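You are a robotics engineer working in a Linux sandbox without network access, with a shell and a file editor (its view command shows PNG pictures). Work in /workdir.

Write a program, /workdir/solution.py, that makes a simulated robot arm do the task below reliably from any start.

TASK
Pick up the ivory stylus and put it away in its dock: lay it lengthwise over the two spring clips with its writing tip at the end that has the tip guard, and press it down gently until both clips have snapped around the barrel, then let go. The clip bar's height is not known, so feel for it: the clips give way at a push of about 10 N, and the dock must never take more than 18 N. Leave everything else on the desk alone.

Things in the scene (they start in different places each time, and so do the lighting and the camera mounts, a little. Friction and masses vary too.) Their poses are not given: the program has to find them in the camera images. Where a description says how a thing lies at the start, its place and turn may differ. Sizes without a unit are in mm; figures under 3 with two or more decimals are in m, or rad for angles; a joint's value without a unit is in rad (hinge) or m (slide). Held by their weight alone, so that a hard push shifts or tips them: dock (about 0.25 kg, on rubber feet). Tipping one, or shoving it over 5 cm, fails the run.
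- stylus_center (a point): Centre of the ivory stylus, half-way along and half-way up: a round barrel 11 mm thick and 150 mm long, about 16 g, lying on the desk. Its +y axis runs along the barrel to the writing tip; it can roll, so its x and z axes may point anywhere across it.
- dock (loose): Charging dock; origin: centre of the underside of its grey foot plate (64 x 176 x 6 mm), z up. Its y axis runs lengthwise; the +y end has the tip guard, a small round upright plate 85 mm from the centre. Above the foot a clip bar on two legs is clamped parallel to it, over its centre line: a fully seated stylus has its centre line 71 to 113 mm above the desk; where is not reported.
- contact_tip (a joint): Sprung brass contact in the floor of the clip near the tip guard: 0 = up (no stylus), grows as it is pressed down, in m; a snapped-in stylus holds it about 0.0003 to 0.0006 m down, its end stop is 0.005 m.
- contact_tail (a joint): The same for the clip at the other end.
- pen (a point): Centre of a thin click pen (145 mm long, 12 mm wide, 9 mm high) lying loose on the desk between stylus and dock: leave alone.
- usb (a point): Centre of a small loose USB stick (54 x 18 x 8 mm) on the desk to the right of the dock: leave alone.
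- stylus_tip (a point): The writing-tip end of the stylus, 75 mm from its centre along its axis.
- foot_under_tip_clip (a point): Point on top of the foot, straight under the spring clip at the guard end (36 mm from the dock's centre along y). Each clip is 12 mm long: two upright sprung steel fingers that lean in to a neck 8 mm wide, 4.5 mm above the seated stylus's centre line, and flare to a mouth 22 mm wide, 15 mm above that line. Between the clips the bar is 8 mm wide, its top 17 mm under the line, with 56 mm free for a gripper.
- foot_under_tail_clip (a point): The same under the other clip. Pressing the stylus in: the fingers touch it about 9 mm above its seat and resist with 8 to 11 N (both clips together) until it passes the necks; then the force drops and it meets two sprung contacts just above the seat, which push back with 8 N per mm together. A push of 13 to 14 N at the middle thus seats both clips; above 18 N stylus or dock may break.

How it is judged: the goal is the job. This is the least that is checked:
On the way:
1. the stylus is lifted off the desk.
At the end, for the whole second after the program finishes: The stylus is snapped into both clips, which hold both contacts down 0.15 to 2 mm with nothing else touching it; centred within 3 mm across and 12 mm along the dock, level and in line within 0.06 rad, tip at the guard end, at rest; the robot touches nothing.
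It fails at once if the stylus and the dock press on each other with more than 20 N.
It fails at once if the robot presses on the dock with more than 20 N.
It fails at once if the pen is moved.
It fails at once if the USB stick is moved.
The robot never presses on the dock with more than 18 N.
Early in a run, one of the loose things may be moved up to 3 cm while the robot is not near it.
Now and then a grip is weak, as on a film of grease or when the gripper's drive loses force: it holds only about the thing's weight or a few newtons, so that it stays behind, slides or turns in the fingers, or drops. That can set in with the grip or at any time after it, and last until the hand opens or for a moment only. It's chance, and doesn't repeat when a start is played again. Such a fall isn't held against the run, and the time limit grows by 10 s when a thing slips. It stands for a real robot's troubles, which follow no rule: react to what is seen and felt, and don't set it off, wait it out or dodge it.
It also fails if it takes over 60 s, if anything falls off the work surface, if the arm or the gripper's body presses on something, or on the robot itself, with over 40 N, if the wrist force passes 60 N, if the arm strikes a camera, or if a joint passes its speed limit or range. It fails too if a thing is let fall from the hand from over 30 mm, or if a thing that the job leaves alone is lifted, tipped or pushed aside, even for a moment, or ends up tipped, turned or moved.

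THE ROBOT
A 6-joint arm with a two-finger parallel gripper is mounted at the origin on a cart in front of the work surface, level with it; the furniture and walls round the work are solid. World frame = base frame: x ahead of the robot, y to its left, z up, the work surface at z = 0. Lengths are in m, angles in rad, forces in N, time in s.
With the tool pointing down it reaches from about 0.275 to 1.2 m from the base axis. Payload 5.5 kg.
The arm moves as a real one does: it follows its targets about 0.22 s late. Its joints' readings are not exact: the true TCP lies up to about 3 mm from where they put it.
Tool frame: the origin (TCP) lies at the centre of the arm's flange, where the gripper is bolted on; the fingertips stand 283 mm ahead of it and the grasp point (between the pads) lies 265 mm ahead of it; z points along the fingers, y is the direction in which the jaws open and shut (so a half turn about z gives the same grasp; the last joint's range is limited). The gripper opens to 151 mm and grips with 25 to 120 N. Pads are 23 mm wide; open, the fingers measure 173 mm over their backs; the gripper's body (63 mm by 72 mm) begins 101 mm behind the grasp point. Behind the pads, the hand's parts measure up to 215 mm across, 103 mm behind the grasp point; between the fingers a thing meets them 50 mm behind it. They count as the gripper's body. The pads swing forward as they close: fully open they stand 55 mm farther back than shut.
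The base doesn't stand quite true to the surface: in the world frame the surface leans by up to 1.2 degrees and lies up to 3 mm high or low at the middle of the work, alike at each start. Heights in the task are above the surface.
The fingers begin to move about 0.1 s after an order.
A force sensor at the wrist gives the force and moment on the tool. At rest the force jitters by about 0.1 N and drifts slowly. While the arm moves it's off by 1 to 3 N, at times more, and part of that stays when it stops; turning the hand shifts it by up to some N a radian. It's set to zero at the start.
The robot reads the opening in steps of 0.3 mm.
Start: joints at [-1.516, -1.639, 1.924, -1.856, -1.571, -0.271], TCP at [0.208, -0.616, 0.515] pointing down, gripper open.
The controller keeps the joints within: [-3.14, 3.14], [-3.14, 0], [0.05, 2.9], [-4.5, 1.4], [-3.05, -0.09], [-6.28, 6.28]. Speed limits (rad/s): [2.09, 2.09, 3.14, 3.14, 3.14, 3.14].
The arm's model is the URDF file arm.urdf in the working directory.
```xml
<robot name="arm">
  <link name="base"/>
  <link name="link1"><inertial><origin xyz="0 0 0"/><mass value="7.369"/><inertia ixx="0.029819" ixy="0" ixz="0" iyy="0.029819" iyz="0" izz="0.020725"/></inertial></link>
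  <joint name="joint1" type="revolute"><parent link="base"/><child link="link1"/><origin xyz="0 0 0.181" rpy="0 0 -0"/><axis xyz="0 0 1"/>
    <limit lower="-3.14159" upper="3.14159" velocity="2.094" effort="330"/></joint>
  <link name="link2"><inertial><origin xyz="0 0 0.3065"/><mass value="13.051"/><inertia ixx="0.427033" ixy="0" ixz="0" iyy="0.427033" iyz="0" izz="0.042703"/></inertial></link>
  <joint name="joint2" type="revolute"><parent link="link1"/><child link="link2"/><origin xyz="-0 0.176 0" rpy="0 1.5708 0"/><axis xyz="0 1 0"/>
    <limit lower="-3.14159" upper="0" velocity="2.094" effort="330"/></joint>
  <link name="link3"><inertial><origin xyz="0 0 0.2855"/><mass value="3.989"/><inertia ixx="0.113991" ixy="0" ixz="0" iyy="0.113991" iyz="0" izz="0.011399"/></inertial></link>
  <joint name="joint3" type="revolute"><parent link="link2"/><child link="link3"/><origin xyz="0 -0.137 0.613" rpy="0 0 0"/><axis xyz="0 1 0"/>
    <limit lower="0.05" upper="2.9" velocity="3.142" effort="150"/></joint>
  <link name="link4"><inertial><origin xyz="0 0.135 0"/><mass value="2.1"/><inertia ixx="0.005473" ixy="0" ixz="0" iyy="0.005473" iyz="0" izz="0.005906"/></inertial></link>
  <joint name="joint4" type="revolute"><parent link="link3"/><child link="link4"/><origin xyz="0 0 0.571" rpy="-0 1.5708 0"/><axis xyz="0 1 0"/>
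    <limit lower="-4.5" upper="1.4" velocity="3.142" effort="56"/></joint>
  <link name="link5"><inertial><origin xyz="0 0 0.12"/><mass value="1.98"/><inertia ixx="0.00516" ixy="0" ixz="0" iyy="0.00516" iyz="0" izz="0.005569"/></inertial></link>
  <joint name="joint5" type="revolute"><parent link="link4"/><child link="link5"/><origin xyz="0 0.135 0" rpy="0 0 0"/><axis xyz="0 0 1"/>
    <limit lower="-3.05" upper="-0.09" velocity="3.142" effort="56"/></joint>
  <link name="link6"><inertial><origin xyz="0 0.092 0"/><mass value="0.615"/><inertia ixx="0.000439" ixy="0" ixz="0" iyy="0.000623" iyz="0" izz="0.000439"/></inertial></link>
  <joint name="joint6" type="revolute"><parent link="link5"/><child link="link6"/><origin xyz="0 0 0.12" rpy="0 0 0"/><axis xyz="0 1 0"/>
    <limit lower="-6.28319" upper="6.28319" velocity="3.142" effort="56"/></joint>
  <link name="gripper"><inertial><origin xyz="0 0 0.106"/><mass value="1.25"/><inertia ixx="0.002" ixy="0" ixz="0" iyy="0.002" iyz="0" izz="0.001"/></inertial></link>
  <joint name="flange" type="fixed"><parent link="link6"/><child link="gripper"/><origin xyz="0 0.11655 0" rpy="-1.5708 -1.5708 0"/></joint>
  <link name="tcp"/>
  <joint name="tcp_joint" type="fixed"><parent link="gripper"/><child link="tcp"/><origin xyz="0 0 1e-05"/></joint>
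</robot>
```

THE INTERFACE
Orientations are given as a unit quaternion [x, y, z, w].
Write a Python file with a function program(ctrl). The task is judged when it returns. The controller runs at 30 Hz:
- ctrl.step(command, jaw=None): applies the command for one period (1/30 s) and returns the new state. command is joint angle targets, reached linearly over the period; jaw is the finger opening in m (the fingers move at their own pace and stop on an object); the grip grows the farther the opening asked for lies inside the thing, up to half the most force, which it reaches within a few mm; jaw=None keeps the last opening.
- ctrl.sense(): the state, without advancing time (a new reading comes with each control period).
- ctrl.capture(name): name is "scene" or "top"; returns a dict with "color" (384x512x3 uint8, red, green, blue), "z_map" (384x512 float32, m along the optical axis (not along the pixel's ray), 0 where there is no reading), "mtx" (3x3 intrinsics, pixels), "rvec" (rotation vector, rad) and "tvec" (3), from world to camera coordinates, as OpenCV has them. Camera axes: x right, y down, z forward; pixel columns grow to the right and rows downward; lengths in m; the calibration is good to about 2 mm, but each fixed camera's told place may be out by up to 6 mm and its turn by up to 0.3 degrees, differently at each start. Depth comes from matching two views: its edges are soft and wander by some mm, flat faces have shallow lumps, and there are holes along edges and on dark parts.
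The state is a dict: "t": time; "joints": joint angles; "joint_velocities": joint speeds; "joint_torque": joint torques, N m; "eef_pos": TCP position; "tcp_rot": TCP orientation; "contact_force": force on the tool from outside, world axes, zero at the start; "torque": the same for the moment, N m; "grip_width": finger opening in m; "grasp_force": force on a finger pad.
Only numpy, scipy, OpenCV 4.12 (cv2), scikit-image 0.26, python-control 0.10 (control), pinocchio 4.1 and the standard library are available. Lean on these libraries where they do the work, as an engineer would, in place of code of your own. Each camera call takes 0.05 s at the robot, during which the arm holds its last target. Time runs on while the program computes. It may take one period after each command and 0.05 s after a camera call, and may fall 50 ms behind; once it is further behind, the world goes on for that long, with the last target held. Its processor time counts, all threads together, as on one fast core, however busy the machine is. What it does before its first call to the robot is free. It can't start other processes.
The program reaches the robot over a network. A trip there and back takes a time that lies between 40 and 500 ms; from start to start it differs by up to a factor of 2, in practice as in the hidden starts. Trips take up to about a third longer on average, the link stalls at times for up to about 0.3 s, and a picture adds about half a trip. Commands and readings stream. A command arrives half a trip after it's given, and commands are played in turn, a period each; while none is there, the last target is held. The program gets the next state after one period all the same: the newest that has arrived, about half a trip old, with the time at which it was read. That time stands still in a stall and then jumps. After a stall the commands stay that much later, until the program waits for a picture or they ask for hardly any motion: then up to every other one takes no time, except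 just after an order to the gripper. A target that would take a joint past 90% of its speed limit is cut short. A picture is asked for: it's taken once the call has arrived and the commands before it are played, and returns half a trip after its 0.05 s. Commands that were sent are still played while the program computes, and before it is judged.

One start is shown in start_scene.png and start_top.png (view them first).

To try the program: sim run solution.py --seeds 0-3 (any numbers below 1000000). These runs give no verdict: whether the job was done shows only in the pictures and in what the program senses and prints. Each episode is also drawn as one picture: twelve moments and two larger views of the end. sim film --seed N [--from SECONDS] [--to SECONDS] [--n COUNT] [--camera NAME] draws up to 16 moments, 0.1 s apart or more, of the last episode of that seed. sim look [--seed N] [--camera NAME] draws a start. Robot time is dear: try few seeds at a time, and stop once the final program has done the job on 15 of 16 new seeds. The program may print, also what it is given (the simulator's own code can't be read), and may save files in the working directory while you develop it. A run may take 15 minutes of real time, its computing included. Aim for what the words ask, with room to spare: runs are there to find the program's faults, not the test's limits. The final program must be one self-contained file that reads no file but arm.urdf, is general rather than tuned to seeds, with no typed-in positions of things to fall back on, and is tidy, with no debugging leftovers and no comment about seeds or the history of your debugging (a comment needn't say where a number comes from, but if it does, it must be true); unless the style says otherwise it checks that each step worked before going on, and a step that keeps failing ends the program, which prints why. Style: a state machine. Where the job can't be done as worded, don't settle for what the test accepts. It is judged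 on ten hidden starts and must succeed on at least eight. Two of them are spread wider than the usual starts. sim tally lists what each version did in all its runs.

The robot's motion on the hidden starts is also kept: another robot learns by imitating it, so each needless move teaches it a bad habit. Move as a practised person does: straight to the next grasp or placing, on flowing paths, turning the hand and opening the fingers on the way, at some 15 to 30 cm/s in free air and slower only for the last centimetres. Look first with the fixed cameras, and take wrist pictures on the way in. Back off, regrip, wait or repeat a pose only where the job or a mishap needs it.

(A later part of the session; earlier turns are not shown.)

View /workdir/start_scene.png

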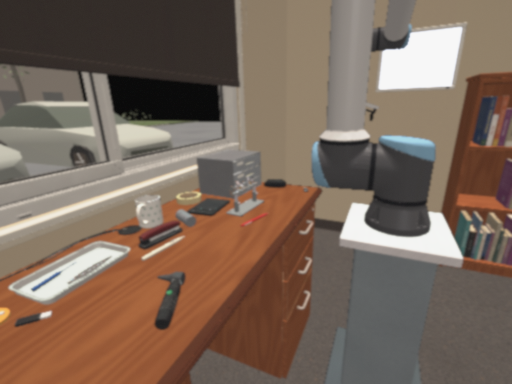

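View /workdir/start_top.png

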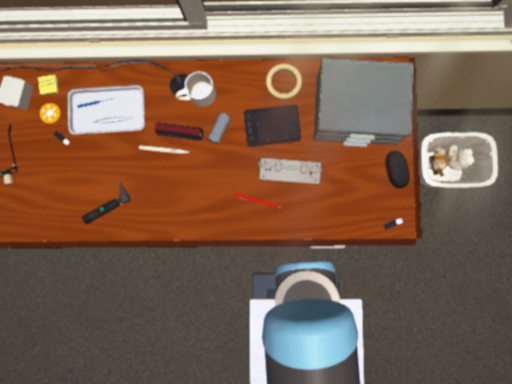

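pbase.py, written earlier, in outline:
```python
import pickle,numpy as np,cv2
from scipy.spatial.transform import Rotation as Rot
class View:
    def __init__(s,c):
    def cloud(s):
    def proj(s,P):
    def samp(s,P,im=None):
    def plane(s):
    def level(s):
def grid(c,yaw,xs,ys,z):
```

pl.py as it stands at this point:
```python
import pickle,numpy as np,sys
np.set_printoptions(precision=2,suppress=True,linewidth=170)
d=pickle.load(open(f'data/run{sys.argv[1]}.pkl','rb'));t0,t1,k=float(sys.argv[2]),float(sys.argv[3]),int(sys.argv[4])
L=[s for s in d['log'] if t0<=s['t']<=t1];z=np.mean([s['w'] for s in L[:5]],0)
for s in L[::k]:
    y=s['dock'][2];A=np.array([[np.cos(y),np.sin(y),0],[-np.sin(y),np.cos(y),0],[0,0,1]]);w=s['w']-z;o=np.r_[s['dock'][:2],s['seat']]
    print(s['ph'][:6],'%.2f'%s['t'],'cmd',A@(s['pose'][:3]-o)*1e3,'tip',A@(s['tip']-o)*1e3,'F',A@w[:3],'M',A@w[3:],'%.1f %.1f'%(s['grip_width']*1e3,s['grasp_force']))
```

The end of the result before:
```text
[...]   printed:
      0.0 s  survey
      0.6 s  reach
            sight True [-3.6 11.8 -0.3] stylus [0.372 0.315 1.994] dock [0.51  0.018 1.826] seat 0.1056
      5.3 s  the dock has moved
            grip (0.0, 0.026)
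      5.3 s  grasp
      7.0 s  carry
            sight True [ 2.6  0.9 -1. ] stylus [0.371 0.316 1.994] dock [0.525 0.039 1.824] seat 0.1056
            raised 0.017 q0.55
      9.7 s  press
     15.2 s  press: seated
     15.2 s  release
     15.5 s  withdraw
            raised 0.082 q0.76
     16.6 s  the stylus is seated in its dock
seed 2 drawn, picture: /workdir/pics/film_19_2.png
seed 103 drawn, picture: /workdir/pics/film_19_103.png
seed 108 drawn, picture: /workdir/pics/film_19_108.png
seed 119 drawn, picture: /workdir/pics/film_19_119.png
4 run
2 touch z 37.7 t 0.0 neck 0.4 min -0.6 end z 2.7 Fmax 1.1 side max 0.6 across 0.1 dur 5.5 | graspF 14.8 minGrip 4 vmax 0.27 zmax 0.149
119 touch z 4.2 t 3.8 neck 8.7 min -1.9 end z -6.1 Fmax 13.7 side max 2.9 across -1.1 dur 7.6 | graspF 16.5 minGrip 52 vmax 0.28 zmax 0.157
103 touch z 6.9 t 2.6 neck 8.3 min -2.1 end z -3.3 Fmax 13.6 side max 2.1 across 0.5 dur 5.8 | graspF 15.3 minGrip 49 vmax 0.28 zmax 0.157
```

```bash
cd /workdir; python - <<'E'
import pickle
from pbase import *
r=[]
for f in(108,119):
  d=pickle.load(open(f'data/run{f}.pkl','rb'));P=d['pics'];c0=np.array([.457,.07,0.]) if f==108 else np.array([.434,.229,0])
  q=[]
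  for k in (1,2,3,-1):
    v=View(P[k][2]);u,w=v.proj(c0).astype(int);q.append(cv2.resize(v.rgb[w-45:w+45,u-45:u+45,::-1].astype('u1'),None,fx=5,fy=5,interpolation=cv2.INTER_CUBIC))
  r.append(np.hstack(q))
cv2.imwrite('pics/a.png',np.vstack(r))
E
python pl.py 2 7.5 25.5 12; python pl.py 119 6.6 7.9 2;python pl.py 119 10.2 17.8 6 | tail -26
```

View /workdir/pics/a.png

```text
grasp 7.52 cmd [339.99 160.66 -94.25] tip [339.98 160.68 -94.51] F [ 0.24 -0.36 -1.59] M [-0.14 -0.11 -0.01] 19.7 0.0
carry 7.92 cmd [339.78 160.56 -88.36] tip [340.14 160.39 -94.02] F [-0.11 -0.01 -1.58] M [-0.1  -0.09  0.01] 10.3 8.2
carry 8.32 cmd [297.68 140.75 -16.62] tip [338.51 160.28 -83.48] F [ 0.85 -0.   -2.91] M [-0.08 -0.19  0.02] 10.8 4.2
carry 8.72 cmd [237.41 112.4   18.31] tip [297.01 139.29 -18.81] F [ 0.33 -0.95 -1.97] M [-0.13 -0.1   0.  ] 10.8 4.2
carry 9.12 cmd [182.21  86.43  37.04] tip [237.52 111.79  17.62] F [-0.18 -0.95 -1.02] M [-0.13 -0.09  0.01] 10.8 4.2
carry 9.52 cmd [127.22  60.56  48.45] tip [182.1   85.91  36.74] F [-0.91 -0.76 -2.01] M [-0.12 -0.1   0.  ] 10.8 4.2
carry 9.92 cmd [68.15 32.77 53.48] tip [126.96  60.    48.19] F [-1.1  -0.69 -1.28] M [-0.11 -0.1  -0.01] 10.8 4.3
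carry 10.32 cmd [ 2.67  1.96 42.34] tip [67.32 31.83 52.96] F [-0.67 -1.16 -2.17] M [-0.09 -0.13  0.01] 10.8 4.3
carry 10.71 cmd [-1.5  0.  38.7] tip [ 8.19  4.22 43.06] F [-0.97 -1.61 -1.88] M [-0.2   0.06  0.02] 10.8 4.3
press 11.84 cmd [-1.56 -0.1  29.02] tip [-1.97 -0.86 37.66] F [-0.79 -0.9  -1.54] M [-0.12 -0.09  0.01] 10.8 4.3
press 12.23 cmd [-1.5  -0.   11.19] tip [-1.61 -0.27 28.4 ] F [-1.07 -1.63 -1.19] M [-0.12 -0.11  0.01] 10.8 4.3
press 12.64 cmd [-1.5   0.   11.69] tip [-1.49  0.08 12.34] F [-1.18 -0.65 -1.37] M [-0.12 -0.12 -0.  ] 10.8 4.3
press 13.04 cmd [-1.5   0.   10.01] tip [-1.5  -0.   11.34] F [-0.84 -0.86 -1.38] M [-0.12 -0.1   0.  ] 10.8 4.3
press 13.44 cmd [-1.5   0.    8.67] tip [-1.5   0.01  9.96] F [-0.93 -0.84 -1.47] M [-0.11 -0.11 -0.01] 10.8 4.3
press 13.84 cmd [-1.5  0.   7.4] tip [-1.5   0.02  8.66] F [-0.81 -0.9  -1.53] M [-0.12 -0.11  0.  ] 10.8 4.3
press 14.24 cmd [-1.5   0.    6.13] tip [-1.5   0.01  7.39] F [-0.74 -0.86 -1.59] M [-0.12 -0.09 -0.  ] 10.8 4.3
press 14.64 cmd [-1.5   0.    4.86] tip [-1.5   0.02  6.11] F [-0.49 -0.23 -0.86] M [ 0.08 -0.1  -0.01] 10.8 4.4
press 15.04 cmd [-1.5   0.02  3.61] tip [-1.5   0.03  4.85] F [-0.87 -0.29 -0.83] M [ 0.09 -0.11  0.02] 10.8 4.5
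press 15.44 cmd [-1.5   0.04  2.36] tip [-1.5   0.05  3.6 ] F [-0.6  -0.39 -0.65] M [ 0.09 -0.1   0.  ] 10.8 4.6
press 15.84 cmd [-1.5   0.06  1.11] tip [-1.5   0.07  2.35] F [-0.83 -0.22 -0.72] M [ 0.09 -0.11  0.  ] 10.8 4.7
press 16.24 cmd [-1.5   0.09 -0.14] tip [-1.5  0.1  1.1] F [-0.81 -0.41 -0.77] M [ 0.08 -0.1   0.03] 10.8 4.4
press 16.64 cmd [-1.5   0.11 -1.39] tip [-1.5   0.12 -0.15] F [-0.81 -0.37 -0.82] M [ 0.09 -0.1  -0.  ] 10.8 4.4
press 17.04 cmd [-1.5   0.13 -2.64] tip [-1.5   0.15 -1.41] F [-0.93 -0.39 -0.9 ] M [ 0.09 -0.11  0.01] 10.8 4.4
push_h 17.44 cmd [-1.5   0.13 -2.57] tip [-1.5   0.13 -2.5 ] F [-1.01 -0.76 -1.51] M [-0.12 -0.11  0.01] 25.2 0.0
push_h 17.84 cmd [-1.5   0.06 16.54] tip [-1.49  0.22 -2.04] F [-0.68 -0.76 -1.47] M [-0.13 -0.08 -0.  ] 26.0 0.0
push_h 18.24 cmd [-1.5  0.  23.5] tip [-1.52 -0.06 15.89] F [-0.34 -1.31 -0.9 ] M [-0.12 -0.1   0.02] 26.0 0.0
push_h 18.64 cmd [-1.5  0.  23.5] tip [-1.51 -0.04 23.24] F [-0.62 -0.77 -1.42] M [-0.12 -0.11  0.  ] 26.0 0.0
push_h 18.97 cmd [-1.5   0.   22.24] tip [-1.5  -0.01 23.49] F [-0.58 -0.86 -1.52] M [-0.13 -0.09  0.01] 0.0 0.0
push_h 19.44 cmd [-1.5  0.  17.5] tip [-1.5  -0.03 23.16] F [-0.83 -1.07 -1.47] M [-0.12 -0.11  0.01] 0.0 0.0
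push_h 19.84 cmd [-1.5   0.   18.03] tip [-1.49  0.04 18.3 ] F [-0.95 -0.88 -1.36] M [-0.13 -0.1   0.01] 0.0 0.0
push_h 20.24 cmd [-1.5   0.   16.81] tip [-1.5  -0.02 18.08] F [-0.85 -0.76 -1.51] M [-0.11 -0.09  0.01] 0.0 0.0
push_h 20.64 cmd [-1.5   0.   15.47] tip [-1.5  -0.01 16.75] F [-0.83 -0.86 -1.41] M [-0.14 -0.1   0.  ] -0.0 0.0
push_h 21.04 cmd [-1.5   0.   14.21] tip [-1.5  -0.01 15.48] F [-0.59 -0.73 -1.28] M [-0.11 -0.11  0.02] 0.0 0.0
push_h 21.44 cmd [-1.5   0.   13.14] tip [-1.52 -0.18 14.41] F [-0.66 -0.16  2.18] M [ 0.15 -0.2   0.01] 0.0 1.9
push_h 21.84 cmd [-1.5   0.   12.69] tip [-1.56 -0.6  13.82] F [-0.38 -0.6   6.41] M [ 0.1  -0.33 -0.01] 0.0 3.9
push_h 22.24 cmd [-1.5   0.   12.28] tip [-1.59 -0.69 13.4 ] F [-0.59 -0.83  6.67] M [-0.01 -0.21  0.  ] 0.0 4.0
push_h 22.64 cmd [-1.5   0.   11.39] tip [-1.61 -0.71 12.93] F [-0.86 -0.69  7.01] M [-0.03 -0.14  0.03] 0.0 4.0
push_h 23.03 cmd [-1.5   0.   10.34] tip [-1.61 -0.64 12.02] F [-1.02 -1.02  5.49] M [-0.15 -0.08  0.01] 0.0 3.4
push_h 23.44 cmd [-1.5   0.    8.98] tip [-1.59 -0.48 10.81] F [-1.25 -1.    3.31] M [-0.25 -0.03  0.01] -0.0 2.2
push_h 23.84 cmd [-1.5   0.    7.05] tip [-1.52 -0.19  9.17] F [-0.71 -0.17  2.6 ] M [ 0.15 -0.24  0.03] 0.0 1.8
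push_h 24.24 cmd [-1.5   0.    5.06] tip [-1.5  -0.    7.15] F [-0.71 -0.86 -1.09] M [-0.11 -0.1   0.  ] 0.0 0.0
push_h 24.64 cmd [-1.5   0.    3.45] tip [-1.53 -0.25  5.45] F [-0.67 -0.3   3.97] M [ 0.14 -0.24  0.01] 0.0 2.5
push_h 25.03 cmd [-1.5   0.    3.21] tip [-1.58 -0.95  4.47] F [ 0.08 -0.78  9.89] M [-0.09 -0.51 -0.01] 0.0 5.6
withdr 25.43 cmd [-1.5   0.    3.54] tip [-1.58 -1.08  4.26] F [ 0.13 -0.65 11.06] M [-0.08 -0.56  0.02] 0.0 6.2
grasp 6.62 cmd [ 284.39  155.39 -103.13] tip [285.3  154.46 -87.54] F [0.31 0.18 0.05] M [ 0.02 -0.    0.  ] 18.9 0.0
grasp 6.68 cmd [ 284.39  155.39 -103.13] tip [284.89 154.88 -92.91] F [-0.23 -0.21  0.01] M [-0.    0.   -0.01] 18.9 0.0
grasp 6.75 cmd [ 284.39  155.39 -103.13] tip [284.63 155.19 -96.89] F [-0.01  0.29  0.19] M [-0.   -0.    0.01] 18.9 0.0
grasp 6.82 cmd [ 284.39  155.39 -103.13] tip [284.5  155.33 -99.44] F [0.07 0.39 0.25] M [-0.01 -0.02 -0.  ] 18.9 0.0
grasp 6.88 cmd [ 284.39  155.39 -103.13] tip [ 284.43  155.4  -101.06] F [-0.05  0.03  0.1 ] M [-0.01 -0.01 -0.  ] 18.9 0.0
grasp 6.95 cmd [ 284.39  155.39 -102.53] tip [ 284.4   155.42 -101.99] F [-0.19  0.5   0.41] M [-0.03 -0.01 -0.01] 18.9 0.0
grasp 7.02 cmd [ 284.39  155.39 -102.53] tip [ 284.39  155.42 -102.5 ] F [-0.21  0.45  0.42] M [-0.01 -0.02  0.  ] 18.4 0.0
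grasp 7.08 cmd [ 284.39  155.39 -102.53] tip [ 284.39  155.41 -102.78] F [ 0.08 -0.02  0.59] M [-0.01 -0.03  0.01] 15.3 0.0
grasp 7.15 cmd [ 284.39  155.39 -102.53] tip [ 284.38  155.42 -102.86] F [-0.25  0.13  0.61] M [-0.01 -0.01  0.01] 12.1 0.0
grasp 7.22 cmd [ 284.39  155.39 -102.53] tip [ 284.43  155.33 -102.7 ] F [-0.64  2.04  7.22] M [ 0.72  0.12 -0.01] 9.5 17.3
grasp 7.28 cmd [ 284.39  155.39 -102.53] tip [ 284.56  155.11 -102.41] F [-0.72  3.61 13.56] M [1.35 0.12 0.02] 6.8 40.8
carry 7.35 cmd [ 284.38  155.39 -102.31] tip [ 284.7   154.87 -102.11] F [-0.46  3.25 11.52] M [ 1.14 -0.15 -0.03] 4.7 61.3
carry 7.42 cmd [ 284.36  155.38 -100.85] tip [ 284.72  154.84 -102.07] F [0.54 1.54 8.97] M [ 0.59 -0.36 -0.01] 4.7 60.7
carry 7.48 cmd [284.23 155.31 -96.64] tip [ 284.72  154.84 -102.06] F [0.75 1.33 8.51] M [ 0.46 -0.41 -0.02] 4.7 60.7
carry 7.55 cmd [283.55 154.92 -88.5 ] tip [ 284.72  154.85 -102.05] F [0.84 0.94 7.33] M [ 0.26 -0.5   0.  ] 4.7 60.6
carry 7.62 cmd [281.37 153.7  -76.32] tip [ 284.64  154.93 -101.97] F [-0.19 -0.64  1.74] M [-0.2 -0.1 -0. ] 4.7 60.2
carry 7.68 cmd [276.71 151.07 -61.37] tip [ 284.38  155.37 -101.52] F [-0.28  0.41 -0.44] M [-0.01 -0.01 -0.  ] 4.7 60.1
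carry 7.75 cmd [269.2  146.84 -45.73] tip [284.19 155.52 -99.47] F [-0.04  0.81 -0.6 ] M [ 0.01 -0.04 -0.01] 4.7 60.1
carry 7.82 cmd [259.45 141.35 -31.19] tip [283.76 155.38 -95.02] F [-0.14  0.42 -1.02] M [ 0.03 -0.06 -0.  ] 4.7 60.1
carry 7.88 cmd [248.48 135.17 -18.58] tip [282.61 154.67 -87.61] F [ 0.27  0.73 -0.65] M [ 0.04 -0.1   0.03] 4.7 60.1
press 12.65 cmd [8.5  0.   6.66] tip [8.51 0.01 7.89] F [-0.22 -0.03  0.22] M [0. 0. 0.] 4.7 60.1
press 12.85 cmd [8.5  0.   5.98] tip [8.5  0.01 7.21] F [ 0.24 -0.01  0.36] M [-0.    0.01  0.  ] 4.7 60.1
press 13.05 cmd [8.5  0.   5.29] tip [8.51 0.01 6.52] F [ 0.24 -0.02  0.09] M [0.   0.01 0.01] 4.7 60.1
press 13.25 cmd [8.5  0.   4.63] tip [ 8.49 -0.06  5.9 ] F [-0.13 -0.47  1.05] M [-0.15 -0.04 -0.01] 4.7 60.2
press 13.45 cmd [ 8.5  -0.02  4.2 ] tip [ 8.44 -0.34  5.45] F [ 0.18 -1.15  3.17] M [-0.51 -0.06 -0.  ] 4.7 60.4
press 13.65 cmd [ 8.5  -0.08  3.83] tip [ 8.41 -0.55  5.03] F [ 0.38 -1.79  3.21] M [-0.74 -0.02 -0.02] 4.7 60.4
press 13.85 cmd [ 8.5  -0.42  3.58] tip [ 8.42 -0.47  4.51] F [ 0.23 -1.84  2.32] M [-0.67 -0.03 -0.02] 4.7 60.3
press 14.05 cmd [ 8.5  -0.93  3.38] tip [ 8.41 -0.71  4.22] F [ 0.4  -2.18  3.76] M [-0.81 -0.1  -0.02] 4.7 60.5
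press 14.25 cmd [ 8.5  -1.02  2.81] tip [ 8.4  -1.16  4.1 ] F [ 0.46 -2.16  4.06] M [-0.81 -0.1  -0.  ] 4.7 60.4
press 14.45 cmd [ 8.5  -1.1   2.62] tip [ 8.38 -1.57  3.77] F [ 0.69 -0.66  7.25] M [-0.23 -0.14  0.  ] 4.7 60.7
press 14.65 cmd [ 8.5  -1.11  2.37] tip [ 8.36 -1.69  3.48] F [0.55 0.26 8.18] M [ 0.08 -0.11 -0.  ] 4.7 60.8
press 14.85 cmd [ 8.5  -1.11  2.15] tip [ 8.34 -1.77  3.26] F [0.41 0.42 8.62] M [ 0.16 -0.04 -0.01] 4.7 60.8
press 15.05 cmd [ 8.5  -1.1   1.49] tip [ 8.33 -1.77  3.01] F [0.34 0.3  8.27] M [ 0.18  0.01 -0.  ] 4.7 60.8
press 15.25 cmd [ 8.5  -1.09  1.17] tip [ 8.32 -1.78  2.62] F [0.2  0.55 8.23] M [ 0.19  0.06 -0.02] 4.7 60.8
press 15.45 cmd [ 8.5  -1.09  0.58] tip [ 8.32 -1.74  2.13] F [0.07 0.1  8.15] M [ 0.14  0.1  -0.01] 4.7 60.8
press 15.65 cmd [ 8.5  -1.08  0.06] tip [ 8.32 -1.71  1.63] F [-0.12  0.07  7.08] M [ 0.04  0.15 -0.01] 4.7 60.7
press 15.85 cmd [ 8.5  -1.08 -0.65] tip [ 8.34 -1.65  1.06] F [-0.04 -0.08  5.99] M [-0.07  0.15 -0.01] 4.7 60.6
press 16.05 cmd [ 8.5  -1.09 -1.42] tip [ 8.36 -1.58  0.37] F [-0.27 -0.44  4.68] M [-0.22  0.13 -0.  ] 4.7 60.5
press 16.25 cmd [ 8.5  -1.11 -2.37] tip [ 8.39 -1.51 -0.41] F [-0.05 -1.16  3.41] M [-0.4   0.11 -0.  ] 4.7 60.4
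press 16.45 cmd [ 8.5  -1.15 -3.48] tip [ 8.42 -1.4  -1.38] F [-0.3  -1.59  1.22] M [-0.56  0.09  0.01] 4.7 60.2
press 16.65 cmd [ 8.5  -1.2  -4.68] tip [ 8.48 -1.2  -2.54] F [-0.23 -1.27 -1.16] M [-0.37  0.06  0.01] 4.7 60.1
press 16.85 cmd [ 8.5  -1.23 -5.88] tip [ 8.53 -1.08 -3.82] F [-0.1  -0.71 -1.41] M [-0.31  0.    0.01] 4.7 60.0
press 17.05 cmd [ 8.5  -1.27 -6.88] tip [ 8.49 -1.53 -4.66] F [ 0.63 -1.38  3.  ] M [-0.51 -0.27 -0.01] 4.7 60.4
press 17.25 cmd [ 8.5  -1.28 -6.99] tip [ 8.46 -1.74 -5.55] F [1.41 1.94 9.78] M [ 0.75 -0.53 -0.  ] 4.7 60.9
press 17.45 cmd [ 8.5  -1.19 -7.11] tip [ 8.41 -1.94 -6.01] F [ 1.44  2.67 12.84] M [ 1.06 -0.51 -0.02] 4.7 61.2
releas 17.65 cmd [ 8.5  -1.19 -5.61] tip [ 8.36 -2.05 -6.11] F [ 1.29  2.56 13.32] M [ 0.95 -0.48  0.  ] 4.7 61.2
```

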